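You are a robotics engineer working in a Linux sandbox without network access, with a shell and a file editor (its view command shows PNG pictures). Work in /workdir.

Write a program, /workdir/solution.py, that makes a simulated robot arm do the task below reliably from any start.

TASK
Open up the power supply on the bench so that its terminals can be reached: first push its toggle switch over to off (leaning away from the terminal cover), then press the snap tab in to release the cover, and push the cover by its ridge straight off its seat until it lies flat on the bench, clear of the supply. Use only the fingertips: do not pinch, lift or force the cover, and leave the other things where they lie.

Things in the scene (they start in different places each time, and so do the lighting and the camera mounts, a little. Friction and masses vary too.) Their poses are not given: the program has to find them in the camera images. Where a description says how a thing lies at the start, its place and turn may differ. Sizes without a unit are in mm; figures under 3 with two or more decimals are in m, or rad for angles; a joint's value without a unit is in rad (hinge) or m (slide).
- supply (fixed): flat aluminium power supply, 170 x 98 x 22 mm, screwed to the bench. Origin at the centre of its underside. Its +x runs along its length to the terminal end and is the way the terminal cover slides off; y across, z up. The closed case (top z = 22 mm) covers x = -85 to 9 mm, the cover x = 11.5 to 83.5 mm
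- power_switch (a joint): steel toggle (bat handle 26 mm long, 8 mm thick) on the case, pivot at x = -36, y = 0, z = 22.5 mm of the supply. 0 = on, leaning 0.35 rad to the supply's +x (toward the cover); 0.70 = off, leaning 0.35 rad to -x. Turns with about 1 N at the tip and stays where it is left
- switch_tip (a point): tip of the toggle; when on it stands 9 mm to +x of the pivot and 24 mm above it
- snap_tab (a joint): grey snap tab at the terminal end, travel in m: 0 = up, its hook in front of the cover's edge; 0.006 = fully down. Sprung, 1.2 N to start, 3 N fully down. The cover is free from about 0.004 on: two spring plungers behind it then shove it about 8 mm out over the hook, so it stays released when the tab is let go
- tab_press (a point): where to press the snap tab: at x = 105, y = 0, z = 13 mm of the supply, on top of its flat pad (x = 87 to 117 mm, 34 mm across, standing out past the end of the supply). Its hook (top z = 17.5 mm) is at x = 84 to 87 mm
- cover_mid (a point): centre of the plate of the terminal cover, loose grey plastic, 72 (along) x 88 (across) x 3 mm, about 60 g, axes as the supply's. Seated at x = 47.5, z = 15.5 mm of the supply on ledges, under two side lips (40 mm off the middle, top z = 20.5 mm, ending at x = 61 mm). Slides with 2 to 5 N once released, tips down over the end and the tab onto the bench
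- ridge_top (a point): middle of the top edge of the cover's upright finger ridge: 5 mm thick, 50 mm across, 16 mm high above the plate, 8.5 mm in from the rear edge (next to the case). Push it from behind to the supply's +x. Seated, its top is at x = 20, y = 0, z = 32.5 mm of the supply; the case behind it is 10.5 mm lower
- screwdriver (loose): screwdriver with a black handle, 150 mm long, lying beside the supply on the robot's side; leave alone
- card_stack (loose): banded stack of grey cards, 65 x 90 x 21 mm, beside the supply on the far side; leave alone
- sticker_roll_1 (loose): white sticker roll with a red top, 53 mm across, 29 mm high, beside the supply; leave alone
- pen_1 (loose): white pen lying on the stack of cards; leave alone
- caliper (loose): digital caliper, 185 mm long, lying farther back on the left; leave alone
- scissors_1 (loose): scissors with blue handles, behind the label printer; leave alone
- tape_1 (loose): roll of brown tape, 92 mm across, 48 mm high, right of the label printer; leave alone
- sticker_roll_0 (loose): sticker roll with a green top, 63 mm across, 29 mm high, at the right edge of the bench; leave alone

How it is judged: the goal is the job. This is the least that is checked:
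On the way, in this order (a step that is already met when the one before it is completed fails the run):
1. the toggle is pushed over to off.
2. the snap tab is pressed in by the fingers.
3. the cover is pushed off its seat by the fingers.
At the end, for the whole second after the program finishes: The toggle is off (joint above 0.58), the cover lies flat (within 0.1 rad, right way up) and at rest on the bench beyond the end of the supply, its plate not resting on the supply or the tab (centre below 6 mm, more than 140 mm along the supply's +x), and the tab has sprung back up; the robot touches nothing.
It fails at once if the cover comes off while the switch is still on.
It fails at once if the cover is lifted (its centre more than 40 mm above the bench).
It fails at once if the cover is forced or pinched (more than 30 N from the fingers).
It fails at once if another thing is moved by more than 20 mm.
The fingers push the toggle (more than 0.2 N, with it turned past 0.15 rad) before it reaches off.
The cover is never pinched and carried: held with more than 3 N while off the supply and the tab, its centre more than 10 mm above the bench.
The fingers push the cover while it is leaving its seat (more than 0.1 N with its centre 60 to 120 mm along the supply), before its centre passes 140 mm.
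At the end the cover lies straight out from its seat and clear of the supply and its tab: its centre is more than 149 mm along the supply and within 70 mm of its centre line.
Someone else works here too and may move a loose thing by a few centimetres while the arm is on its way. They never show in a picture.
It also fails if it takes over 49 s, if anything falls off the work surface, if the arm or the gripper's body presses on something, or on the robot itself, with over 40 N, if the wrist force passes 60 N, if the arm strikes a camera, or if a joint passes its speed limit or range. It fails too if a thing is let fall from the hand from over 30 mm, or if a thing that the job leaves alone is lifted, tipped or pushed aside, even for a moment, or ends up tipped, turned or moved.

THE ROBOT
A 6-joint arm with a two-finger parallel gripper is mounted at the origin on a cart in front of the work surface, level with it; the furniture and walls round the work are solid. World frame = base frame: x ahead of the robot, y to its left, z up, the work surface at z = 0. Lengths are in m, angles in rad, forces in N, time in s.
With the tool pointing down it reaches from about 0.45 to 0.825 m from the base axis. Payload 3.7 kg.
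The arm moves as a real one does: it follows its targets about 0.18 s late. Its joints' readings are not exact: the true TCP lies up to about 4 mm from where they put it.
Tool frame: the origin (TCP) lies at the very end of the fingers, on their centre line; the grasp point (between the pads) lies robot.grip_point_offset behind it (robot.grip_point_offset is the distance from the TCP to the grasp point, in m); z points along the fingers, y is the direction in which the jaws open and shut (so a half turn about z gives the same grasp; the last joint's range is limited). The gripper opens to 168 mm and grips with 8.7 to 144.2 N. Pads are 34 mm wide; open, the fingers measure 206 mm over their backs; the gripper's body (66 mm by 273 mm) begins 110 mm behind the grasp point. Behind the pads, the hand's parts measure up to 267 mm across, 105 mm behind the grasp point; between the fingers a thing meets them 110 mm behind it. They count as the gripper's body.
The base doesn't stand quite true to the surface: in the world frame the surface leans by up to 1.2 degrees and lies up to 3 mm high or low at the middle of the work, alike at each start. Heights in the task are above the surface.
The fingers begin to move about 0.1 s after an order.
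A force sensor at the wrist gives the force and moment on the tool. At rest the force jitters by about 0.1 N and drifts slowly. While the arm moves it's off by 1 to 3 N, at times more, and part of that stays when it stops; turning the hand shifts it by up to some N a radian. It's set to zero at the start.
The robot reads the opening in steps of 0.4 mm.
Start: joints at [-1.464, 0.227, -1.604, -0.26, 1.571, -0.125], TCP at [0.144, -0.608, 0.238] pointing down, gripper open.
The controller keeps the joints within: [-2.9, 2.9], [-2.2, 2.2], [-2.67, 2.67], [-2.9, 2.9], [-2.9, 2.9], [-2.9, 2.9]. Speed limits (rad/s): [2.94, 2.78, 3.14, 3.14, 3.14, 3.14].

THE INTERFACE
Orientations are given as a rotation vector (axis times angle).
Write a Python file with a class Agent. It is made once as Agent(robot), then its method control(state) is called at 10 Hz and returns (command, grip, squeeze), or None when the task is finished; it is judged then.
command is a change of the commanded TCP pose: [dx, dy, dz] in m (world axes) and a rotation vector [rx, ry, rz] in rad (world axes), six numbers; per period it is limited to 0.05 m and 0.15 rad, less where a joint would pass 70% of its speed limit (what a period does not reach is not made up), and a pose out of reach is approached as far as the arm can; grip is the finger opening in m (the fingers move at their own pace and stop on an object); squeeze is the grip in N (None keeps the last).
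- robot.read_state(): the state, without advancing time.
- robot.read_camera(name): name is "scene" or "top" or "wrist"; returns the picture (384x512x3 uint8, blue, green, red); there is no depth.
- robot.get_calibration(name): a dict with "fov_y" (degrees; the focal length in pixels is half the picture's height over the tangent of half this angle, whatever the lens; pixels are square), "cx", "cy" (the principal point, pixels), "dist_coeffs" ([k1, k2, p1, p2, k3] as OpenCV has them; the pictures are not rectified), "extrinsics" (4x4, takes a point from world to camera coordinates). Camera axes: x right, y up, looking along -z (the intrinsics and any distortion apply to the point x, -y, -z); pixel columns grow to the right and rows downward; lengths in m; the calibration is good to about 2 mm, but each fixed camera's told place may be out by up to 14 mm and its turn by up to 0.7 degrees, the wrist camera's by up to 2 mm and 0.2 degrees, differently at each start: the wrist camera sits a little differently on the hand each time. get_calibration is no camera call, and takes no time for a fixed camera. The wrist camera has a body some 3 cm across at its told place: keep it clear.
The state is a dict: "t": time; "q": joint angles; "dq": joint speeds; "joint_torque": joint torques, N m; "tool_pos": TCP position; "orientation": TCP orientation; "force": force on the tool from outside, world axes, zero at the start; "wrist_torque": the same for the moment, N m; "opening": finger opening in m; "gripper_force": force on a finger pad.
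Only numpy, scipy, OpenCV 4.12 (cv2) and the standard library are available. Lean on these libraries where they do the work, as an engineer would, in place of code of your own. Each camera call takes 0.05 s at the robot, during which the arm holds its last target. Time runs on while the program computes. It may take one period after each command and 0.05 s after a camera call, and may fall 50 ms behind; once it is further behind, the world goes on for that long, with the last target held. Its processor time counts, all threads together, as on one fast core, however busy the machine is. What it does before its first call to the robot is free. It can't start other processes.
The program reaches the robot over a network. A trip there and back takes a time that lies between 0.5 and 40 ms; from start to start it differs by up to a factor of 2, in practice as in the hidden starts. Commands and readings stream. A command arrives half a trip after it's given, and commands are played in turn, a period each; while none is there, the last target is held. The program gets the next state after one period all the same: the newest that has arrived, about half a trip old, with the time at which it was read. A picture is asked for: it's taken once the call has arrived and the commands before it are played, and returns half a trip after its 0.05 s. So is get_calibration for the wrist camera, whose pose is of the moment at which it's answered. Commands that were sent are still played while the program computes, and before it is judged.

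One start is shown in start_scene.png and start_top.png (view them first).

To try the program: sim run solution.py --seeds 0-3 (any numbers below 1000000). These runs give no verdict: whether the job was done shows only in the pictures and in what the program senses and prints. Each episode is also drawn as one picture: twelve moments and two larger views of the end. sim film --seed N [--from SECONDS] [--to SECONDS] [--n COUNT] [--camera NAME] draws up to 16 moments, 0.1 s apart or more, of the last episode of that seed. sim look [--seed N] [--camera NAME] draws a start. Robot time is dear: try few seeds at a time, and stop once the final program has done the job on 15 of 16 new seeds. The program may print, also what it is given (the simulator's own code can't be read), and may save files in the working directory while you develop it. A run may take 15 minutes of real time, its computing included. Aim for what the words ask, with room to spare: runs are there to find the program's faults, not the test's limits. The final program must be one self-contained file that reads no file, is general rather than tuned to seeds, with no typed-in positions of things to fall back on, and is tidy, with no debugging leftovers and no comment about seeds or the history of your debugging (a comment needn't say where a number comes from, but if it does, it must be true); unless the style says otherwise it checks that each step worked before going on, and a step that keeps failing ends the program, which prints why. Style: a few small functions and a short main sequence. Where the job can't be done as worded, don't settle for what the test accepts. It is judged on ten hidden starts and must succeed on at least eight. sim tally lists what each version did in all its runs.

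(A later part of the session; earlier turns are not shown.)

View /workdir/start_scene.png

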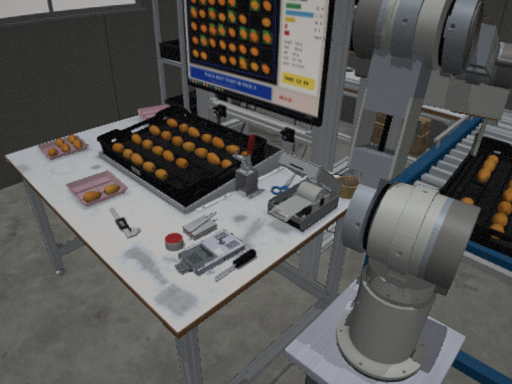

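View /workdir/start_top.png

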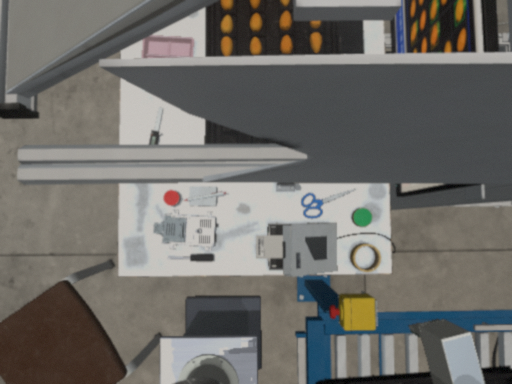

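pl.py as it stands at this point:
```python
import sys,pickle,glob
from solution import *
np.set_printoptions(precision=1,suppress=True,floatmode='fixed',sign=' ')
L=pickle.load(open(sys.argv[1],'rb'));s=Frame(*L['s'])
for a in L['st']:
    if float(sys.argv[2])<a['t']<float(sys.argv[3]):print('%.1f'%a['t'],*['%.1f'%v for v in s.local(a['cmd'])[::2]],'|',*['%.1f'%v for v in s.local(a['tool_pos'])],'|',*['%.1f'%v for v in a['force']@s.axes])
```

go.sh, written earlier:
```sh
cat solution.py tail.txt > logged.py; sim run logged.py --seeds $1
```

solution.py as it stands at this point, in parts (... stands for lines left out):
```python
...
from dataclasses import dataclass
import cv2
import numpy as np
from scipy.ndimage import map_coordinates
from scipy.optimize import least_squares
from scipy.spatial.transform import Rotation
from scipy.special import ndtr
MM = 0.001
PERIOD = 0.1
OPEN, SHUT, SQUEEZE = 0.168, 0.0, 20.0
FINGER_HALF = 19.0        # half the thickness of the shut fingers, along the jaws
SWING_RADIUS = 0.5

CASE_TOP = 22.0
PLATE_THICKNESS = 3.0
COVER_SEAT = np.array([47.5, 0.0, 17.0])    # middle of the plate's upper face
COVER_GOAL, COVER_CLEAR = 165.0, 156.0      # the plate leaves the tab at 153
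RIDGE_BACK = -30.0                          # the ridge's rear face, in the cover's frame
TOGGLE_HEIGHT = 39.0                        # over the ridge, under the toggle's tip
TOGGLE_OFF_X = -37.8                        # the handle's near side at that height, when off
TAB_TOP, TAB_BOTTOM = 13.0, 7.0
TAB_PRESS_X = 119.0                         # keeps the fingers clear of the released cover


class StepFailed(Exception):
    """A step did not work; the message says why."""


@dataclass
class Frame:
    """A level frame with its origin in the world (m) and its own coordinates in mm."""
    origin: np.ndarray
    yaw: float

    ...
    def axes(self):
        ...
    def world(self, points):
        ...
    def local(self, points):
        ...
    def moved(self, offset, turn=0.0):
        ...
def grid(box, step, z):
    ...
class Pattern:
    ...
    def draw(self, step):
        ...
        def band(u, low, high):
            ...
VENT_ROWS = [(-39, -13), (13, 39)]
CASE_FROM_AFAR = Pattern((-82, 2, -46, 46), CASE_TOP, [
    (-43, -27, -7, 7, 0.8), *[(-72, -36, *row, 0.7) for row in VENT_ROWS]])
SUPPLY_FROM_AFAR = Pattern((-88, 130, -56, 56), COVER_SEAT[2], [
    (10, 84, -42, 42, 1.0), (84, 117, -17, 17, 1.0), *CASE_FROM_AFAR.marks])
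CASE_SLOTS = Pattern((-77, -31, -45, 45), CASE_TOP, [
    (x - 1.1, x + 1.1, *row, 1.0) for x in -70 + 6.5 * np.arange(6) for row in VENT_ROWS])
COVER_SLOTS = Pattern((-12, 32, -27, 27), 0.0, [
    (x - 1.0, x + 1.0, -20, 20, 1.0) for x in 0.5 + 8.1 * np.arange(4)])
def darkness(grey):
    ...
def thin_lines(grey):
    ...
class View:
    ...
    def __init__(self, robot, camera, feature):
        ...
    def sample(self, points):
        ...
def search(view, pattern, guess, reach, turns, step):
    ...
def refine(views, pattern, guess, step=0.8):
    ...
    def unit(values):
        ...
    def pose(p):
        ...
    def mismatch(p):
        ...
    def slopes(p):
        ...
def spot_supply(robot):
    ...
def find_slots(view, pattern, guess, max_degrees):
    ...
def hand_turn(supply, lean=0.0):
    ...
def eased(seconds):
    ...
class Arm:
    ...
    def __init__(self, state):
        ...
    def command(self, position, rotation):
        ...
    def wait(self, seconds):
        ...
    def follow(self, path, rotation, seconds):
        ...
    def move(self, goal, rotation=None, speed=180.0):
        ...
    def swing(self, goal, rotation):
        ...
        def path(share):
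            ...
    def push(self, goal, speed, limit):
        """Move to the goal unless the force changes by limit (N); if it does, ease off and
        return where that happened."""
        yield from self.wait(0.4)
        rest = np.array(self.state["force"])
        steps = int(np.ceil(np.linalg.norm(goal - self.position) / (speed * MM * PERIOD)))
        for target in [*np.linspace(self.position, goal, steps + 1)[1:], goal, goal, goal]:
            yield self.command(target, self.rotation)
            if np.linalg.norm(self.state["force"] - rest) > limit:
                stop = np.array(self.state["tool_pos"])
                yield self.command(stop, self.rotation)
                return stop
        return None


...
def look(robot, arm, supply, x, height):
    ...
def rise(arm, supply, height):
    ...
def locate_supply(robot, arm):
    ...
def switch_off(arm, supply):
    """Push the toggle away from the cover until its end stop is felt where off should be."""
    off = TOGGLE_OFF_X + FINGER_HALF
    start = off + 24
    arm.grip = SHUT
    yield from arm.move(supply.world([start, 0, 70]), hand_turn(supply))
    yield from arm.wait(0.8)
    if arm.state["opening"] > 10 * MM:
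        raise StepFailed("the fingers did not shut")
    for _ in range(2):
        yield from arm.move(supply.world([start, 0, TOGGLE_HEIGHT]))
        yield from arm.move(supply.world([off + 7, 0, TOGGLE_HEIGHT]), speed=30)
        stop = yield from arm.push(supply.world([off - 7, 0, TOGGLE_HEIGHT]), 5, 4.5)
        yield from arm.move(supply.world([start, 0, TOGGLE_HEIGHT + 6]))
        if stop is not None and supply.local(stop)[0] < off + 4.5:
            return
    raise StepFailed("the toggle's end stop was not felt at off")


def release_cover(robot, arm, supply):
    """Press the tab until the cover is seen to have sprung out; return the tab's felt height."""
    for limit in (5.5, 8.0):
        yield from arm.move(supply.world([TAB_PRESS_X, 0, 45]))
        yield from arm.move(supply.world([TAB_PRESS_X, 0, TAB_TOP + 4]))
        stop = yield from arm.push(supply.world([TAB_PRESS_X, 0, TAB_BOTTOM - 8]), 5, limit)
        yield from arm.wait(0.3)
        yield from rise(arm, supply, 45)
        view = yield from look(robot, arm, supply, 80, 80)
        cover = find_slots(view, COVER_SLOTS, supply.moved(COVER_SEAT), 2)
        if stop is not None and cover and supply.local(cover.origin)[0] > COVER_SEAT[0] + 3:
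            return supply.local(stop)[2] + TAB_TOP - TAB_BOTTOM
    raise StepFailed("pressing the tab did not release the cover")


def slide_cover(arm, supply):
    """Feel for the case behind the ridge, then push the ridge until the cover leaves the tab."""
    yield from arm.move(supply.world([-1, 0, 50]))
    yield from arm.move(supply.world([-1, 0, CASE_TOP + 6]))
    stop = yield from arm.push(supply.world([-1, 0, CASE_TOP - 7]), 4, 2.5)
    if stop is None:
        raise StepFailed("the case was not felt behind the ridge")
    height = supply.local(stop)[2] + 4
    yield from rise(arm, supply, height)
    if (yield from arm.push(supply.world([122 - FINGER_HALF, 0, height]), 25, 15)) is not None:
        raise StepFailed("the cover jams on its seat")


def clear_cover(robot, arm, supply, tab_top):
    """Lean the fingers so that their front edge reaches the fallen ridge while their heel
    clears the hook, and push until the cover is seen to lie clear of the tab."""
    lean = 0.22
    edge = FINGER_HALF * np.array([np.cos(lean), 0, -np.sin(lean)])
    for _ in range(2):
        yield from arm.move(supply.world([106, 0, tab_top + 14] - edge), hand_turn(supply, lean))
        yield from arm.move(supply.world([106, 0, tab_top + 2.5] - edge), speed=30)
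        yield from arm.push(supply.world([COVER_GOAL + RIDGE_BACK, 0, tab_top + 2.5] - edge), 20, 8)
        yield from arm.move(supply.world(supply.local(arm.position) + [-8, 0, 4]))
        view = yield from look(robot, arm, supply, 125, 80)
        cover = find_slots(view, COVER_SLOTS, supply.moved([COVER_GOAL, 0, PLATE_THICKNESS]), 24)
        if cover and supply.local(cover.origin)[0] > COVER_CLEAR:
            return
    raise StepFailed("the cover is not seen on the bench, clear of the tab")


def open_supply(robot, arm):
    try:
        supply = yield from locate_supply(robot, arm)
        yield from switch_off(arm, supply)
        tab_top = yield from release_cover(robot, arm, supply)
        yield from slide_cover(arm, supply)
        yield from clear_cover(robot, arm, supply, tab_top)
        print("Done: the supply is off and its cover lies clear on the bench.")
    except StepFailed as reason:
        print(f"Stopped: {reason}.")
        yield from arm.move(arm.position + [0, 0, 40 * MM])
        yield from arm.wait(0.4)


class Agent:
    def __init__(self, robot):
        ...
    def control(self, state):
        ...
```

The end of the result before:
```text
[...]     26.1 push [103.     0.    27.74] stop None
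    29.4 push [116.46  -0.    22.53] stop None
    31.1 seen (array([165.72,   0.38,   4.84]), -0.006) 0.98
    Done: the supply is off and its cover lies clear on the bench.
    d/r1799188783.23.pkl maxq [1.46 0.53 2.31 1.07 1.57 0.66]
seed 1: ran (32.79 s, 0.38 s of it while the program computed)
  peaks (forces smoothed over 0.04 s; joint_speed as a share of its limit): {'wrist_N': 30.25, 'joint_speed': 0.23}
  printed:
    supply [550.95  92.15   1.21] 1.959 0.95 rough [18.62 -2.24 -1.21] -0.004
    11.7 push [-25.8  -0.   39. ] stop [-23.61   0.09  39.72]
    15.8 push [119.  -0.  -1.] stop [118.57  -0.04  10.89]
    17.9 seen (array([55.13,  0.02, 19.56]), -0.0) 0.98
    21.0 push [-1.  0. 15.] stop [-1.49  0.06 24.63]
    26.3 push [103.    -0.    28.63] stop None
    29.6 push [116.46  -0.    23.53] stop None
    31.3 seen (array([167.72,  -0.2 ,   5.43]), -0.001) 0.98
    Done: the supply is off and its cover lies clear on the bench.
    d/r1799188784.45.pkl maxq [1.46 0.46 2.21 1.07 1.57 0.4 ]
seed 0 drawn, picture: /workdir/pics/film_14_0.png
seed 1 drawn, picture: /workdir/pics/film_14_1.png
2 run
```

```bash
cd /workdir; python3 pl.py d/r1799188784.45.pkl 7.5 30.2
```

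View /workdir/pics/film_14_1.png

```text
7.6 5.2 39.0 | 4.9 0.6 47.3 | 2.3 -1.0 -1.2
7.7 4.7 39.0 | 5.2 1.3 41.1 | 2.1 -0.9 -1.1
7.8 3.2 39.0 | 4.8 0.9 39.6 | 2.3 -1.0 0.1
7.9 0.9 39.0 | 3.6 0.3 40.2 | 2.4 -1.5 0.1
8.0 -1.8 39.0 | 1.9 0.5 40.2 | 2.5 -1.3 0.9
8.1 -4.8 39.0 | -0.6 0.3 40.3 | 2.8 -1.2 0.3
8.2 -7.5 39.0 | -3.6 -0.1 40.4 | 3.0 -1.6 -0.2
8.3 -9.8 39.0 | -6.4 -0.0 40.2 | 2.6 -0.7 0.7
8.4 -11.3 39.0 | -8.8 0.1 40.0 | 2.3 -1.1 0.2
8.5 -11.8 39.0 | -10.6 0.1 40.0 | 3.4 -1.5 0.2
8.6 -11.8 39.0 | -11.5 0.0 40.0 | 4.0 -0.8 1.4
8.7 -11.8 39.0 | -11.8 -0.0 40.0 | 3.9 -0.7 1.3
8.8 -11.8 39.0 | -11.9 -0.0 40.0 | 4.2 -0.9 1.6
8.9 -11.8 39.0 | -11.9 -0.0 40.0 | 3.9 -0.9 1.7
9.0 -12.3 39.0 | -12.0 -0.0 40.0 | 4.3 -1.0 1.5
9.1 -12.8 39.0 | -12.3 0.0 40.0 | 3.8 -1.2 1.3
9.2 -13.2 39.0 | -12.8 0.0 40.0 | 3.6 -1.4 1.7
9.3 -13.7 39.0 | -13.3 0.1 39.9 | 4.3 -1.5 1.4
9.4 -14.2 39.0 | -13.8 0.1 39.9 | 3.9 -1.2 1.0
9.5 -14.7 39.0 | -14.3 0.1 39.9 | 3.7 -1.5 0.9
9.6 -15.2 39.0 | -14.8 0.1 39.9 | 3.8 -1.5 1.4
9.7 -15.7 39.0 | -15.3 0.2 39.9 | 3.6 -1.9 1.4
9.8 -16.1 39.0 | -15.8 0.2 39.9 | 3.5 -1.1 1.6
9.9 -16.6 39.0 | -16.3 0.2 39.9 | 3.5 -1.1 1.1
10.0 -17.1 39.0 | -16.8 0.2 39.9 | 3.5 -0.7 0.6
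10.1 -17.6 39.0 | -17.3 0.2 39.9 | 3.4 -1.4 1.0
10.2 -18.1 39.0 | -17.8 0.2 39.9 | 3.5 -1.5 1.3
10.3 -18.6 39.0 | -18.2 0.2 39.9 | 2.9 -1.5 1.0
10.4 -19.0 39.0 | -18.7 0.2 39.9 | 3.3 -1.2 1.0
10.5 -19.5 39.0 | -19.2 0.1 39.9 | 3.5 -1.4 1.4
10.6 -20.0 39.0 | -19.7 0.1 39.9 | 3.7 -1.3 1.2
10.7 -20.5 39.0 | -20.2 0.1 39.9 | 3.5 -1.0 1.3
10.8 -21.0 39.0 | -20.7 0.1 39.9 | 3.6 -1.3 1.5
10.9 -21.5 39.0 | -21.1 0.1 39.9 | 3.6 -1.5 1.3
11.0 -21.9 39.0 | -21.6 0.2 39.9 | 3.3 -1.6 1.1
11.1 -22.4 39.0 | -22.1 0.2 39.9 | 3.5 -1.3 0.8
11.2 -22.9 39.0 | -22.6 0.2 39.9 | 3.7 -1.5 0.7
11.3 -23.4 39.0 | -23.0 0.2 39.8 | 3.3 -1.5 0.2
11.4 -23.9 39.0 | -23.4 0.2 39.8 | 5.5 -2.0 0.3
11.5 -24.4 39.0 | -23.5 0.1 39.8 | 7.1 -0.9 1.3
11.6 -24.8 39.0 | -23.6 0.1 39.7 | 9.1 0.3 2.6
11.7 -23.6 39.7 | -23.7 0.1 39.7 | 10.0 0.7 3.7
11.8 -20.9 40.2 | -23.6 0.2 39.7 | 8.8 -0.8 3.5
11.9 -13.7 41.5 | -23.2 0.2 40.3 | 2.0 -1.6 -0.2
12.0 -4.8 43.2 | -19.4 0.2 41.5 | 0.3 -1.5 -0.4
12.1 2.4 44.5 | -11.6 0.2 43.0 | 2.0 -2.0 -0.9
12.2 5.2 45.0 | -3.5 -0.1 44.8 | 3.8 -0.9 0.8
12.3 8.0 45.0 | 2.1 -0.4 46.0 | 2.7 -1.5 0.8
12.4 16.1 45.0 | 5.6 -0.1 46.1 | 1.1 -1.5 0.1
12.5 28.7 45.0 | 11.1 0.6 45.4 | 1.4 -0.6 0.4
12.6 44.5 45.0 | 20.8 0.7 45.3 | 1.8 -2.1 0.1
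12.7 62.1 45.0 | 34.6 0.3 45.6 | 1.8 -0.7 0.8
12.8 79.7 45.0 | 51.1 0.0 45.9 | 1.4 -0.6 0.6
12.9 95.5 45.0 | 68.4 -0.1 46.0 | 2.0 -2.2 0.1
13.0 108.1 45.0 | 85.0 -0.2 46.0 | 1.3 -1.5 0.4
13.1 116.2 45.0 | 99.1 -0.1 45.9 | 4.6 -1.9 -0.2
13.2 119.0 45.0 | 109.5 -0.0 45.9 | 3.9 -1.0 0.4
13.3 119.0 42.3 | 115.4 -0.1 45.9 | 3.6 -1.7 -0.0
13.4 119.0 35.3 | 117.2 -0.9 45.6 | 2.9 -1.3 1.0
13.5 119.0 26.7 | 117.5 -1.2 41.4 | 2.4 -0.5 1.3
13.6 119.0 19.7 | 117.7 -0.4 33.2 | 1.6 -0.6 -0.3
13.7 119.0 17.0 | 118.1 0.9 24.4 | 2.0 -1.5 -1.4
13.8 119.0 17.0 | 118.4 1.6 18.8 | 2.1 -1.5 -1.5
13.9 119.0 17.0 | 118.5 1.0 17.5 | 2.2 -1.1 -0.9
14.0 119.0 17.0 | 118.5 0.2 18.1 | 2.3 -1.6 0.2
14.1 119.0 17.0 | 118.6 -0.1 18.3 | 2.5 -1.3 0.3
14.2 119.0 16.5 | 118.6 -0.2 18.4 | 2.3 -1.4 0.4
14.3 119.0 16.0 | 118.5 -0.4 18.5 | 2.7 -1.5 0.5
14.4 119.0 15.5 | 118.5 -0.2 17.8 | 2.4 -1.0 0.1
14.5 119.0 15.0 | 118.5 -0.1 17.0 | 2.9 -1.1 1.8
14.6 119.0 14.5 | 118.5 -0.1 16.5 | 3.2 -1.2 1.7
14.7 119.0 14.0 | 118.5 -0.1 15.9 | 3.0 -1.4 2.0
14.8 119.0 13.5 | 118.5 -0.0 15.4 | 2.9 -1.7 2.4
14.9 119.0 13.0 | 118.5 -0.0 14.9 | 3.4 -1.8 2.4
15.0 119.0 12.5 | 118.5 -0.0 14.4 | 3.4 -1.9 2.9
15.1 119.0 12.0 | 118.6 -0.0 13.9 | 2.4 -1.8 3.1
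15.2 119.0 11.5 | 118.6 0.0 13.3 | 2.4 -2.2 2.2
15.3 119.0 11.0 | 118.6 0.0 12.8 | 2.9 -2.5 2.2
15.4 119.0 10.5 | 118.6 0.0 12.3 | 2.7 -2.8 2.6
15.5 119.0 10.0 | 118.6 0.0 11.8 | 2.8 -2.9 2.8
15.6 119.0 9.5 | 118.6 0.0 11.3 | 3.1 -2.8 2.6
15.7 119.0 9.0 | 118.6 -0.0 10.9 | 4.4 -1.7 5.8
15.8 118.6 10.9 | 118.6 -0.1 10.6 | 5.4 0.3 10.3
15.9 118.6 10.9 | 118.6 -0.1 10.8 | 4.8 -0.0 7.6
16.0 118.6 10.9 | 118.6 0.0 11.1 | 2.5 -2.7 2.7
16.1 118.6 10.9 | 118.6 0.1 11.3 | 2.3 -3.2 2.7
16.2 118.6 14.1 | 118.6 0.4 11.4 | 2.3 -3.4 2.5
16.3 118.6 22.7 | 118.6 1.2 12.6 | 2.6 -3.4 1.3
16.4 118.6 33.2 | 118.6 2.5 17.0 | 2.6 -1.3 -1.7
16.5 118.6 41.7 | 118.4 1.6 26.6 | 2.5 -0.7 -0.7
16.6 118.6 45.0 | 118.0 -0.4 37.6 | 3.0 -1.2 0.9
16.7 116.7 46.7 | 117.8 -1.2 44.6 | 2.0 -1.9 1.5
16.8 111.3 51.6 | 116.8 -0.0 47.1 | 2.9 -1.7 -0.1
16.9 103.6 58.6 | 113.5 3.2 49.2 | 2.7 -2.1 -0.8
17.0 95.0 66.4 | 107.4 7.7 54.3 | 3.1 -0.9 -0.0
17.1 87.3 73.4 | 99.4 12.1 62.3 | 2.6 -1.2 -0.5
17.2 81.9 78.3 | 91.3 16.4 70.5 | 3.0 -1.6 -1.1
17.3 80.0 80.0 | 84.7 20.2 76.8 | 1.0 -0.9 0.4
17.4 80.0 80.0 | 81.0 22.7 80.2 | 1.2 -0.7 0.0
17.5 80.0 80.0 | 79.8 24.2 80.8 | 1.9 -1.4 0.3
17.6 80.0 80.0 | 79.9 25.2 80.1 | 2.7 -1.5 -0.2
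17.7 80.0 80.0 | 80.0 25.4 79.9 | 2.7 -1.5 -0.4
17.8 80.0 80.0 | 79.9 25.4 80.2 | 2.7 -1.6 -0.1
17.9 80.0 80.0 | 79.7 25.3 80.5 | 2.8 -1.7 0.4
18.0 76.9 78.9 | 79.4 25.2 80.7 | 3.2 -1.3 -0.2
18.1 68.1 75.6 | 77.9 25.2 80.2 | 3.2 -0.8 0.2
18.2 55.0 70.7 | 72.3 22.9 78.6 | 3.9 -1.7 1.5
18.3 39.5 65.0 | 61.9 19.4 74.9 | 3.6 -2.1 1.0
18.4 24.0 59.3 | 48.2 15.5 69.2 | 3.2 -1.1 1.1
18.5 10.9 54.4 | 33.1 11.3 63.1 | 2.3 -0.1 1.0
18.6 2.1 51.1 | 19.1 7.4 57.5 | 1.1 -1.4 0.5
18.7 -1.0 50.0 | 8.2 4.2 53.3 | 0.9 -1.0 0.0
18.8 -1.0 47.9 | 2.0 2.0 51.2 | 1.7 -1.3 0.1
18.9 -1.0 42.4 | -0.4 0.5 50.2 | 1.4 -1.1 0.5
19.0 -1.0 35.6 | -1.1 -0.9 47.7 | 2.1 -0.7 0.5
19.1 -1.0 30.1 | -1.3 -1.5 42.4 | 1.5 -1.1 0.3
19.2 -1.0 28.0 | -1.0 -0.2 35.1 | 1.9 -1.8 -0.3
19.3 -1.0 28.0 | -0.9 0.7 30.1 | 2.5 -1.2 -1.2
19.4 -1.0 28.0 | -1.2 0.6 28.9 | 2.0 -1.3 -0.5
19.5 -1.0 28.0 | -1.4 -0.0 29.3 | 1.7 -1.0 0.0
19.6 -1.0 28.0 | -1.5 -0.2 29.4 | 2.0 -1.1 0.2
19.7 -1.0 27.6 | -1.5 -0.1 29.4 | 2.1 -0.8 0.1
19.8 -1.0 27.2 | -1.6 -0.2 29.3 | 1.9 -0.9 0.1
19.9 -1.0 26.8 | -1.5 -0.1 28.8 | 2.1 -1.1 0.0
20.0 -1.0 26.4 | -1.5 0.1 28.1 | 2.4 -0.8 0.1
20.1 -1.0 26.0 | -1.5 0.1 27.6 | 2.4 -1.0 -0.0
20.2 -1.0 25.6 | -1.5 0.1 27.2 | 2.3 -1.0 -0.1
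20.3 -1.0 25.2 | -1.5 0.1 26.8 | 2.4 -1.2 -0.2
20.4 -1.0 24.8 | -1.5 0.1 26.4 | 2.4 -1.6 -0.4
20.5 -1.0 24.5 | -1.5 0.1 26.0 | 2.2 -1.5 0.2
20.6 -1.0 24.1 | -1.5 0.1 25.6 | 2.1 -1.2 0.1
20.7 -1.0 23.7 | -1.5 0.1 25.2 | 2.0 -1.0 0.4
20.8 -1.0 23.3 | -1.5 0.1 24.8 | 1.8 -1.0 0.4
20.9 -1.0 22.9 | -1.5 0.1 24.6 | 8.0 15.2 22.8
21.0 -1.5 24.6 | -1.5 0.1 24.6 | 8.4 16.3 24.7
21.1 -1.5 25.2 | -1.5 0.1 24.7 | 4.3 2.7 7.2
21.2 -1.5 26.6 | -1.5 0.6 24.8 | 1.9 -1.4 -0.2
21.3 -1.5 28.0 | -1.5 1.1 25.5 | 2.5 -1.2 -0.3
21.4 -1.5 28.6 | -1.6 0.9 27.1 | 2.1 -1.0 -0.0
21.5 -1.5 28.6 | -1.8 0.3 28.8 | 2.5 -1.5 0.2
21.6 -1.5 28.6 | -1.9 0.2 29.4 | 2.3 -1.6 0.4
21.7 -1.5 28.6 | -1.8 0.3 29.4 | 2.3 -1.1 -0.0
21.8 -1.5 28.6 | -1.8 0.3 29.4 | 2.5 -1.3 0.1
21.9 1.0 28.6 | -1.8 0.3 29.4 | 2.2 -1.3 0.0
22.0 3.5 28.6 | -1.4 0.0 29.6 | 1.7 -1.5 -0.1
22.1 6.0 28.6 | 0.7 -0.2 29.9 | 2.4 -1.8 -0.3
22.2 8.5 28.6 | 3.6 0.0 29.7 | 2.1 -1.9 0.2
22.3 10.9 28.6 | 6.0 0.1 29.7 | 1.1 -1.1 0.8
22.4 13.4 28.6 | 8.6 0.1 29.7 | 0.7 -1.5 1.3
22.5 15.9 28.6 | 11.0 0.0 29.7 | 1.1 -1.4 1.7
22.6 18.4 28.6 | 13.6 0.1 29.7 | 0.7 -0.7 2.0
22.7 20.9 28.6 | 16.1 0.2 29.6 | 0.5 -1.3 1.2
22.8 23.4 28.6 | 18.6 0.2 29.6 | 1.3 -1.6 1.7
22.9 25.9 28.6 | 21.1 0.2 29.5 | 1.5 -1.6 1.9
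23.0 28.4 28.6 | 23.6 0.2 29.5 | 1.5 -1.1 1.2
23.1 30.8 28.6 | 26.2 0.2 29.5 | 1.2 -1.2 0.9
23.2 33.3 28.6 | 28.7 0.2 29.5 | 1.1 -1.4 1.1
23.3 35.8 28.6 | 31.2 0.2 29.5 | 1.6 -0.5 0.9
23.4 38.3 28.6 | 33.8 0.2 29.5 | 1.6 -1.4 0.4
23.5 40.8 28.6 | 36.3 0.2 29.5 | 2.2 -1.4 0.3
23.6 43.3 28.6 | 38.8 0.2 29.5 | 1.8 -0.9 0.4
23.7 45.8 28.6 | 41.3 0.2 29.5 | 1.4 -0.9 0.5
23.8 48.3 28.6 | 43.7 0.2 29.5 | 0.6 -1.1 0.4
23.9 50.8 28.6 | 46.3 0.2 29.5 | 2.3 -1.9 -0.3
24.0 53.2 28.6 | 48.8 0.2 29.5 | 2.3 -1.6 -0.3
24.1 55.7 28.6 | 51.2 0.2 29.5 | 2.8 -0.9 0.2
24.2 58.2 28.6 | 53.7 0.2 29.5 | 1.9 -1.3 0.3
24.3 60.7 28.6 | 56.2 0.2 29.5 | 1.2 -1.2 0.1
24.4 63.2 28.6 | 58.7 0.2 29.5 | 2.1 -1.2 -0.0
24.5 65.7 28.6 | 61.2 0.1 29.5 | 1.7 -1.6 -0.6
24.6 68.2 28.6 | 63.7 0.1 29.5 | 2.1 -1.6 -0.5
24.7 70.7 28.6 | 66.2 0.1 29.5 | 2.2 -1.7 -0.4
24.8 73.1 28.6 | 68.6 0.1 29.5 | 2.1 -1.0 -0.0
24.9 75.6 28.6 | 71.1 0.1 29.5 | 2.3 -1.7 -0.4
25.0 78.1 28.6 | 73.6 0.1 29.6 | 2.0 -1.3 0.2
25.1 80.6 28.6 | 76.1 0.1 29.6 | 2.1 -1.9 0.5
25.2 83.1 28.6 | 78.6 0.1 29.5 | 2.2 -1.2 0.3
25.3 85.6 28.6 | 81.1 0.1 29.5 | 2.2 -1.2 -0.1
25.4 88.1 28.6 | 83.5 0.1 29.5 | 2.0 -1.1 0.2
25.5 90.6 28.6 | 86.0 0.1 29.5 | 1.8 -1.2 -0.8
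25.6 93.0 28.6 | 88.5 0.1 29.5 | 1.8 -1.3 -0.1
25.7 95.5 28.6 | 90.9 0.1 29.5 | 1.6 -1.3 -0.3
25.8 98.0 28.6 | 93.4 0.1 29.5 | 2.3 -1.8 -0.0
25.9 100.5 28.6 | 95.9 0.1 29.5 | 1.9 -1.5 0.2
26.0 103.0 28.6 | 98.4 0.1 29.5 | 1.6 -1.5 0.1
26.1 103.0 28.6 | 100.8 0.1 29.5 | 2.0 -0.8 -0.6
26.2 103.0 28.6 | 102.1 0.1 29.5 | 2.4 -1.7 -0.4
26.3 103.0 28.6 | 102.4 0.1 29.5 | 2.3 -1.7 -0.1
26.4 100.7 29.6 | 101.9 0.1 29.6 | 2.1 -1.3 -0.4
26.5 95.2 31.8 | 99.3 0.1 30.6 | 1.3 -0.6 -0.8
26.6 89.7 34.1 | 95.3 -0.2 32.5 | 1.8 -1.5 0.7
26.7 87.5 35.0 | 92.1 -0.1 34.1 | 2.6 -0.7 0.6
26.8 87.5 34.5 | 90.7 0.3 34.9 | 3.7 -0.6 -0.1
26.9 87.5 32.9 | 89.7 0.4 35.1 | 3.8 -1.0 -0.1
27.0 87.5 30.6 | 87.8 0.2 34.7 | 2.8 -1.4 0.7
27.1 87.5 28.0 | 86.8 0.0 33.1 | 2.2 -1.2 -0.0
27.2 87.5 25.7 | 86.5 -0.1 30.8 | 3.0 -1.4 0.1
27.3 87.5 24.1 | 86.4 -0.2 28.3 | 2.5 -1.6 -0.1
27.4 87.5 23.5 | 86.5 0.0 26.2 | 3.0 -1.1 -0.3
27.5 87.5 23.5 | 86.7 0.2 24.9 | 2.4 -1.5 -0.3
27.6 87.5 23.5 | 86.8 0.1 24.6 | 2.6 -1.3 -0.4
27.7 87.5 23.5 | 86.9 -0.0 24.7 | 2.6 -1.1 0.4
27.8 87.5 23.5 | 86.9 -0.0 24.7 | 2.7 -1.3 0.1
27.9 89.4 23.5 | 87.0 -0.0 24.7 | 2.6 -1.4 0.2
28.0 91.3 23.5 | 87.9 -0.1 24.7 | 2.2 -1.6 0.1
28.1 93.3 23.5 | 89.7 0.2 24.4 | 2.4 -1.8 0.2
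28.2 95.2 23.5 | 91.7 0.6 23.9 | 2.2 -1.7 -0.2
28.3 97.1 23.5 | 93.7 1.0 23.6 | 2.0 -1.6 -0.3
28.4 99.1 23.5 | 95.5 0.9 23.6 | 2.1 -1.1 -0.4
28.5 101.0 23.5 | 97.4 0.6 23.9 | 1.7 -1.1 -0.0
28.6 102.9 23.5 | 99.3 0.4 24.2 | 1.8 -1.0 -0.2
28.7 104.9 23.5 | 101.2 0.2 24.3 | 2.6 -1.2 -0.2
28.8 106.8 23.5 | 103.1 0.2 24.4 | 2.4 -1.4 -0.2
28.9 108.7 23.5 | 105.0 0.2 24.4 | 2.4 -1.4 -0.1
29.0 110.7 23.5 | 107.0 0.2 24.4 | 2.4 -1.9 -0.4
29.1 112.6 23.5 | 108.9 0.2 24.4 | 2.4 -1.7 -0.4
29.2 114.5 23.5 | 110.8 0.1 24.4 | 2.8 -1.1 -0.4
29.3 116.5 23.5 | 112.8 0.1 24.5 | 2.1 -0.6 0.0
29.4 116.5 23.5 | 114.6 0.1 24.5 | 2.6 -1.2 -0.1
29.5 116.5 23.5 | 115.7 0.1 24.5 | 2.4 -1.6 0.3
29.6 116.5 23.5 | 115.9 0.1 24.5 | 2.2 -1.5 0.4
29.7 115.3 24.1 | 115.9 0.1 24.5 | 2.2 -1.6 0.3
29.8 112.5 25.5 | 115.7 0.1 24.7 | 2.7 -1.4 -0.2
29.9 109.6 26.9 | 114.1 -0.2 25.8 | 3.1 -1.4 -0.2
30.0 108.5 27.5 | 111.3 -0.7 27.5 | 2.4 -1.5 0.2
30.1 109.3 30.1 | 108.9 -0.5 28.7 | 2.4 -1.6 -0.2
```

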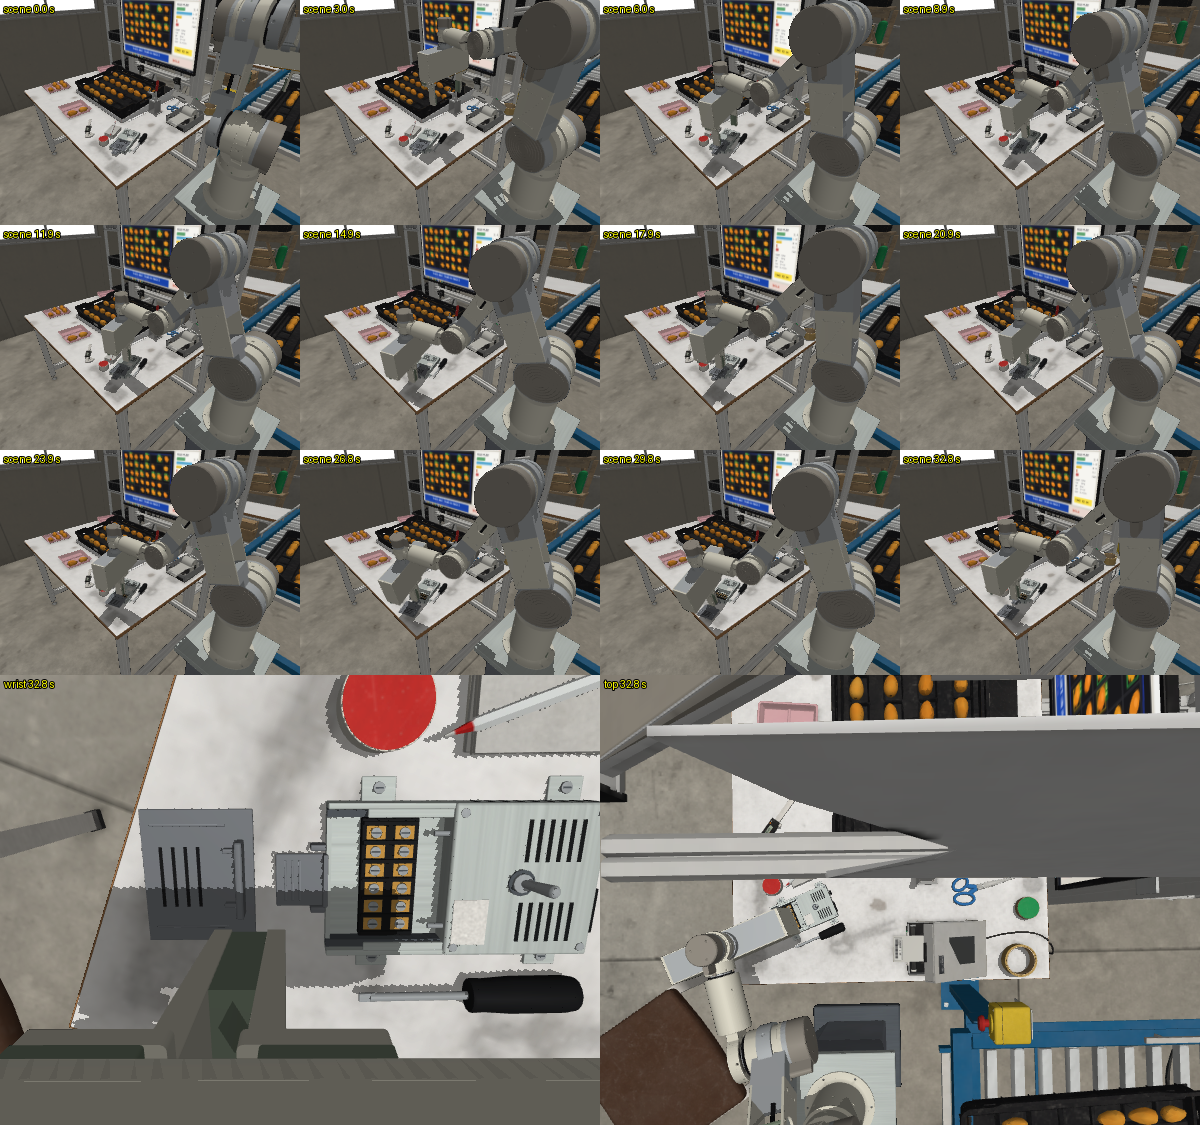

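```bash
cd /workdir; python3 - <<'E'
s=open('solution.py').read()
def rep(a,b):
    global s
    assert s.count(a)==1,a
    s=s.replace(a,b)
rep("165.0, 156.0","164.0, 156.0")
rep("-37.8 ","-39.5 ")
a=s.index('        rest = np.array(self.state["force"])');b=s.index('        return None\n')
s=s[:a]+'''        rest = np.array(self.state["force"])
        sag = self.position - self.state["tool_pos"]
        way = goal - self.position
        steps = int(np.ceil(np.linalg.norm(way) / (speed * MM * PERIOD)))
        for target in [*np.linspace(self.position, goal, steps + 1)[1:], goal, goal, goal]:
            yield self.command(target, self.rotation)
            if np.linalg.norm(self.state["force"] - rest) > limit:
                stop = self.state["tool_pos"] + sag
                yield self.command(stop - 0.8 * MM * way / np.linalg.norm(way), self.rotation)
                return stop
'''+s[b:]
rep("[off + 7, 0","[off + 6, 0")
rep("[off - 7, 0","[off - 8, 0")
rep("start = off + 24","start = off + 26")
rep("Press the tab until the cover is seen to have sprung out; return the tab's felt height.\"\"\"",
    "Press the tab until the cover is seen to have sprung out. Returns the supply's frame\n    with its height corrected by where the tab bottomed.\"\"\"")
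rep("TAB_TOP + 4]","TAB_TOP + 5]")
rep("TAB_BOTTOM - 8]), 5, limit","TAB_BOTTOM - 8]), 4, limit")
rep("return supply.local(stop)[2] + TAB_TOP - TAB_BOTTOM","return supply.moved([0, 0, supply.local(stop)[2] - TAB_BOTTOM])")
a=s.index('def slide_cover');b=s.index('def open_supply')
s=s[:a]+'''def slide_cover(arm, supply):
    """Come down behind the ridge and push it until the cover tips off the end of the tab."""
    height = CASE_TOP + 3.5
    yield from arm.move(supply.world([BEHIND_RIDGE_X, 0, 50]))
    yield from arm.move(supply.world([BEHIND_RIDGE_X, 0, 38]))
    if (yield from arm.push(supply.world([BEHIND_RIDGE_X, 0, height]), 8, 4)) is not None:
        raise StepFailed("the fingers met something on the way down behind the ridge")
    if (yield from arm.push(supply.world([130 - FINGER_HALF, 0, height]), 22, 12)) is not None:
        raise StepFailed("the cover jams on its seat")


def clear_cover(robot, arm, supply):
    """Lean the fingers so that their front edge reaches the lowered ridge while their heel
    clears the hook, and push until the cover is seen to lie on the bench, clear of the tab."""
    lean, height = 0.22, TAB_TOP + 2.5
    edge = FINGER_HALF * np.array([np.cos(lean), 0, -np.sin(lean)])
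    for _ in range(2):
        yield from arm.move(supply.world([108, 0, height + 12] - edge), hand_turn(supply, lean))
        yield from arm.move(supply.world([108, 0, height] - edge), speed=30)
        yield from arm.push(supply.world([COVER_GOAL + RIDGE_BACK, 0, height] - edge), 20, 8)
        yield from arm.move(supply.world(supply.local(arm.position) + [-8, 0, 6]))
        view = yield from look(robot, arm, supply, 125, 80)
        cover = find_slots(view, COVER_SLOTS, supply.moved([COVER_GOAL, 0, PLATE_THICKNESS]), 24)
        if cover:
            x, _, z = supply.local(cover.origin)
            if x > COVER_CLEAR and z < PLATE_THICKNESS + 6:
                return
    raise StepFailed("the cover is not seen on the bench, clear of the tab")


'''+s[b:]
rep("tab_top = yield from","supply = yield from")
rep("supply, tab_top)","supply)")
rep("\n\n\nclass StepFailed","\nBEHIND_RIDGE_X = -2.0                       # midway between the toggle and the released ridge\n\n\nclass StepFailed")
open('solution.py','w').write(s)
E
sh go.sh 2-7; sim film --seed 2 --from 21 --to 31 --n 16 --camera wrist
```

```text
seed 2: ran (33.51 s, 0.38 s of it while the program computed)
  peaks (forces smoothed over 0.04 s; joint_speed as a share of its limit): {'wrist_N': 12.81, 'joint_speed': 0.22}
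  printed:
    supply [540.18  44.06   1.55] 1.222 0.97 rough [ 10.05 -13.29  -1.55] -0.001
    10.5 push [-28.5   0.   39. ] stop [-21.53   0.07  39.05]
    15.5 push [119.  -0.  -1.] stop [118.97   0.05   8.56]
    17.6 seen (array([55.02, -0.12, 17.18]), -0.001) 0.98
    21.2 push [-2.   -0.   27.06] stop None
    27.1 push [111.     0.    27.06] stop None
    30.3 push [115.46   0.    21.2 ] stop None
    32.0 seen (array([164.88,  -0.04,   3.26]), -0.008) 0.96
    Done: the supply is off and its cover lies clear on the bench.
    d/r1799214564.52.pkl maxq [1.46 0.57 2.2  1.01 1.57 0.58]
seed 3: ran (34.16 s, 0.44 s of it while the program computed)
  peaks (forces smoothed over 0.04 s; joint_speed as a share of its limit): {'wrist_N': 11.25, 'joint_speed': 0.25}
  printed:
    supply [478.7   18.36   1.84] 1.466 0.96 rough [-11.19  -4.15  -1.84] 0.0
    10.7 push [-28.5  -0.   39. ] stop [-22.76   0.1   38.91]
    15.8 push [119.  -0.  -1.] stop [118.99   0.2    8.  ]
    18.0 seen (array([54.84, -0.05, 17.44]), 0.0) 0.98
    21.7 push [-2.   0.  26.5] stop None
    27.6 push [111.    0.   26.5] stop None
    31.0 push [115.46  -0.    20.64] stop None
    32.7 seen (array([165.67,  -0.22,   4.45]), -0.006) 0.98
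    Done: the supply is off and its cover lies clear on the bench.
    d/r1799214564.28.pkl maxq [1.46 0.4  2.41 1.12 1.57 0.35]
seed 4: ran (33.22 s, 0.4 s of it while the program computed)
  peaks (forces smoothed over 0.04 s; joint_speed as a share of its limit): {'wrist_N': 12.38, 'joint_speed': 0.25}
  printed:
    supply [469.37   5.21  -0.9 ] 1.445 0.95 rough [4.82 5.29 0.9 ] -0.014
    10.7 push [-28.5  -0.   39. ] stop [-21.79   0.04  38.93]
    15.2 push [119.  -0.  -1.] stop [119.03   0.12  10.46]
    17.3 seen (array([54.95, -0.4 , 18.22]), -0.005) 0.98
    20.9 push [-2.    0.   28.96] stop None
    26.8 push [111.    -0.    28.96] stop None
    30.1 push [115.46   0.    23.11] stop None
    31.8 seen (array([165.45,  -0.32,   5.01]), -0.008) 0.98
    Done: the supply is off and its cover lies clear on the bench.
    d/r1799214566.69.pkl maxq [1.46 0.39 2.46 1.14 1.57 0.35]
seed 5: ran (33.16 s, 0.44 s of it while the program computed)
  peaks (forces smoothed over 0.04 s; joint_speed as a share of its limit): {'wrist_N': 12.31, 'joint_speed': 0.22}
  printed:
    supply [554.86  -4.51  -0.17] 1.388 0.95 rough [ 0.3  -1.67  0.17] 0.008
    10.4 push [-28.5  -0.   39. ] stop [-21.35   0.08  38.95]
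    15.1 push [119.   0.  -1.] stop [118.99   0.08   9.73]
    17.2 seen (array([54.99,  0.33, 17.75]), -0.002) 0.99
    20.8 push [-2.   -0.   28.23] stop None
    26.7 push [111.     0.    28.23] stop None
    30.0 push [115.46  -0.    22.37] stop None
    31.7 seen (array([164.86,  -0.03,   4.41]), -0.006) 0.98
    Done: the supply is off and its cover lies clear on the bench.
    d/r1799214564.01.pkl maxq [1.46 0.54 2.17 0.99 1.57 0.35]
seed 6: ran (33.98 s, 0.38 s of it while the program computed)
  peaks (forces smoothed over 0.04 s; joint_speed as a share of its limit): {'wrist_N': 12.76, 'joint_speed': 0.23}
  printed:
    supply [510.98 -14.24   2.06] 1.467 0.95 rough [-5.52 -1.81 -2.06] -0.001
    10.6 push [-28.5  -0.   39. ] stop [-22.28   0.06  38.89]
    15.9 push [119.  -0.  -1.] stop [119.03   0.15   7.28]
    18.1 seen (array([55.03, -0.23, 17.54]), -0.001) 0.99
    21.8 push [-2.    0.   25.78] stop None
    27.7 push [111.    -0.    25.78] stop None
    30.9 push [115.46   0.    19.93] stop None
    32.6 seen (array([164.96,  -0.34,   4.93]), -0.005) 0.99
    Done: the supply is off and its cover lies clear on the bench.
    d/r1799214583.40.pkl maxq [1.46 0.45 2.32 1.09 1.57 0.28]
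seed 7: ran (34.01 s, 0.39 s of it while the program computed)
  peaks (forces smoothed over 0.04 s; joint_speed as a share of its limit): {'wrist_N': 12.54, 'joint_speed': 0.22}
  printed:
    supply [537.8   20.18   1.69] 1.341 0.96 rough [-0.47 -5.66 -1.69] -0.014
    10.7 push [-28.5  -0.   39. ] stop [-22.72   0.1   38.96]
    15.8 push [119.   0.  -1.] stop [118.97   0.08   8.14]
    18.0 seen (array([54.91, -0.05, 17.21]), -0.005) 0.96
    21.7 push [-2.    0.   26.64] stop None
    27.6 push [111.     0.    26.64] stop None
    30.9 push [115.46   0.    20.78] stop None
    32.6 seen (array([165.77,   0.04,   4.56]), -0.003) 0.96
    Done: the supply is off and its cover lies clear on the bench.
    d/r1799214585.55.pkl maxq [1.46 0.53 2.21 1.01 1.57 0.44]
seed 2 drawn, picture: /workdir/pics/film_20_2.png
seed 3 drawn, picture: /workdir/pics/film_20_3.png
seed 4 drawn, picture: /workdir/pics/film_20_4.png
seed 5 drawn, picture: /workdir/pics/film_20_5.png
seed 6 drawn, picture: /workdir/pics/film_20_6.png
seed 7 drawn, picture: /workdir/pics/film_20_7.png
6 run
picture: /workdir/pics/part_0_2.png
```

View /workdir/pics/part_0_2.png

```bash
cd /workdir; cat > sm.py <<'E'
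import sys,pickle,glob
from solution import *
np.set_printoptions(precision=1,suppress=True,linewidth=200)
o=[]
for f in sorted(glob.glob('d/r*'))[-int(sys.argv[1]):]:
    L=pickle.load(open(f,'rb'));s=Frame(*L['s'])
    P=s.local(np.array([a['cmd'] for a in L['st']]));F=np.array([a['force'] for a in L['st']])@s.axes
    i=np.where((abs(P[:,0]+2)<.01)&(P[:,2]<34))[0][-1];j=i+np.argmax(P[i:,0]>110.9)+3
    d=F[i:j]-F[i]
    print(f,'slide max|F| %.1f'%np.linalg.norm(d,axis=1).max(),d.min(0),d.max(0),'after %.1f'%np.linalg.norm(F[j:j+34]-F[j],axis=1).max())
    o.append(L['ims'][-1][1][:280])
while len(o)%4:o.append(o[0]*0)
cv2.imwrite('w.png',np.vstack([np.hstack(o[i:i+4]) for i in range(0,len(o),4)]))
E
python3 sm.py 8
```

View /workdir/w.png

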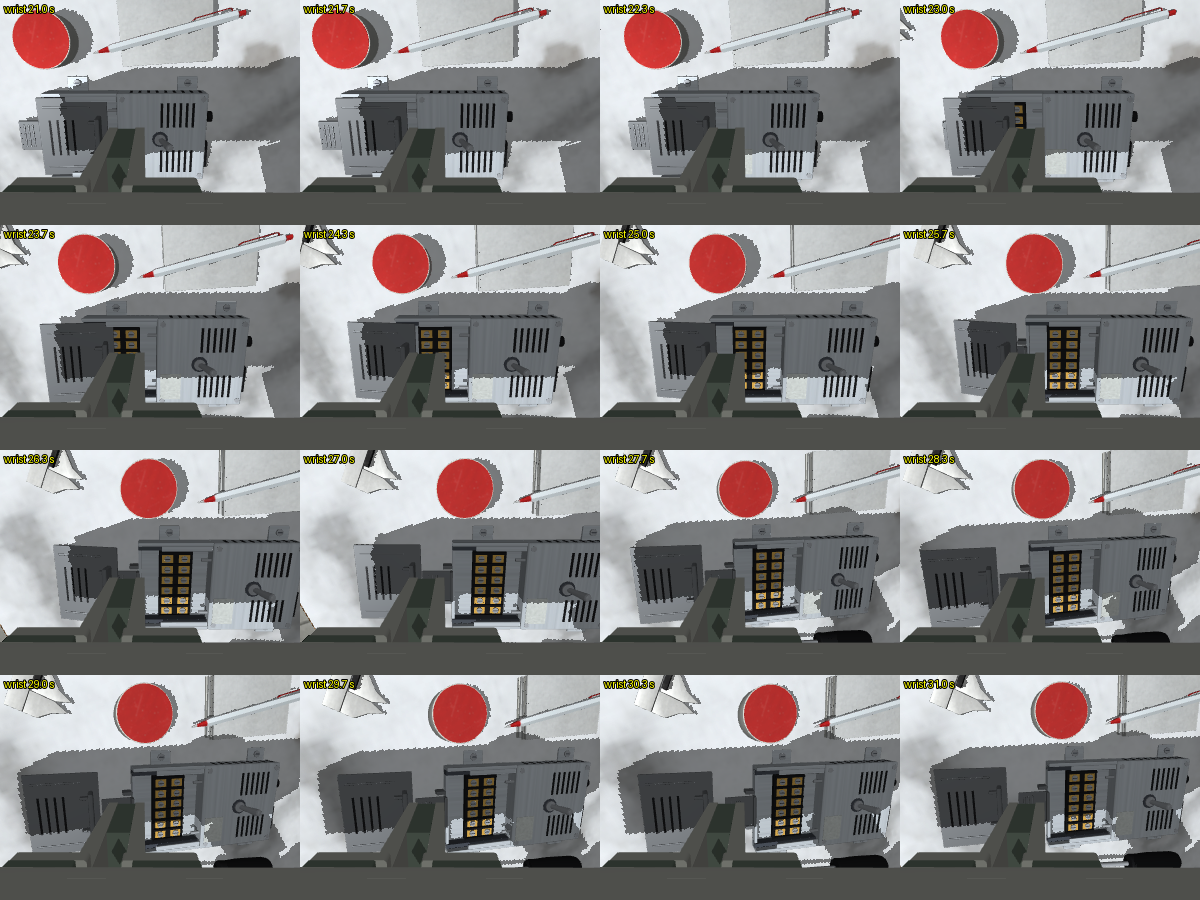

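```text
Traceback (most recent call last):
  File "/workdir/sm.py", line 8, in <module>
    i=np.where((abs(P[:,0]+2)<.01)&(P[:,2]<34))[0][-1];j=i+np.argmax(P[i:,0]>110.9)+3
      ~~~~~~~~~~~~~~~~~~~~~~~~~~~~~~~~~~~~~~~~~~~~^^^^
IndexError: index -1 is out of bounds for axis 0 with size 0
```

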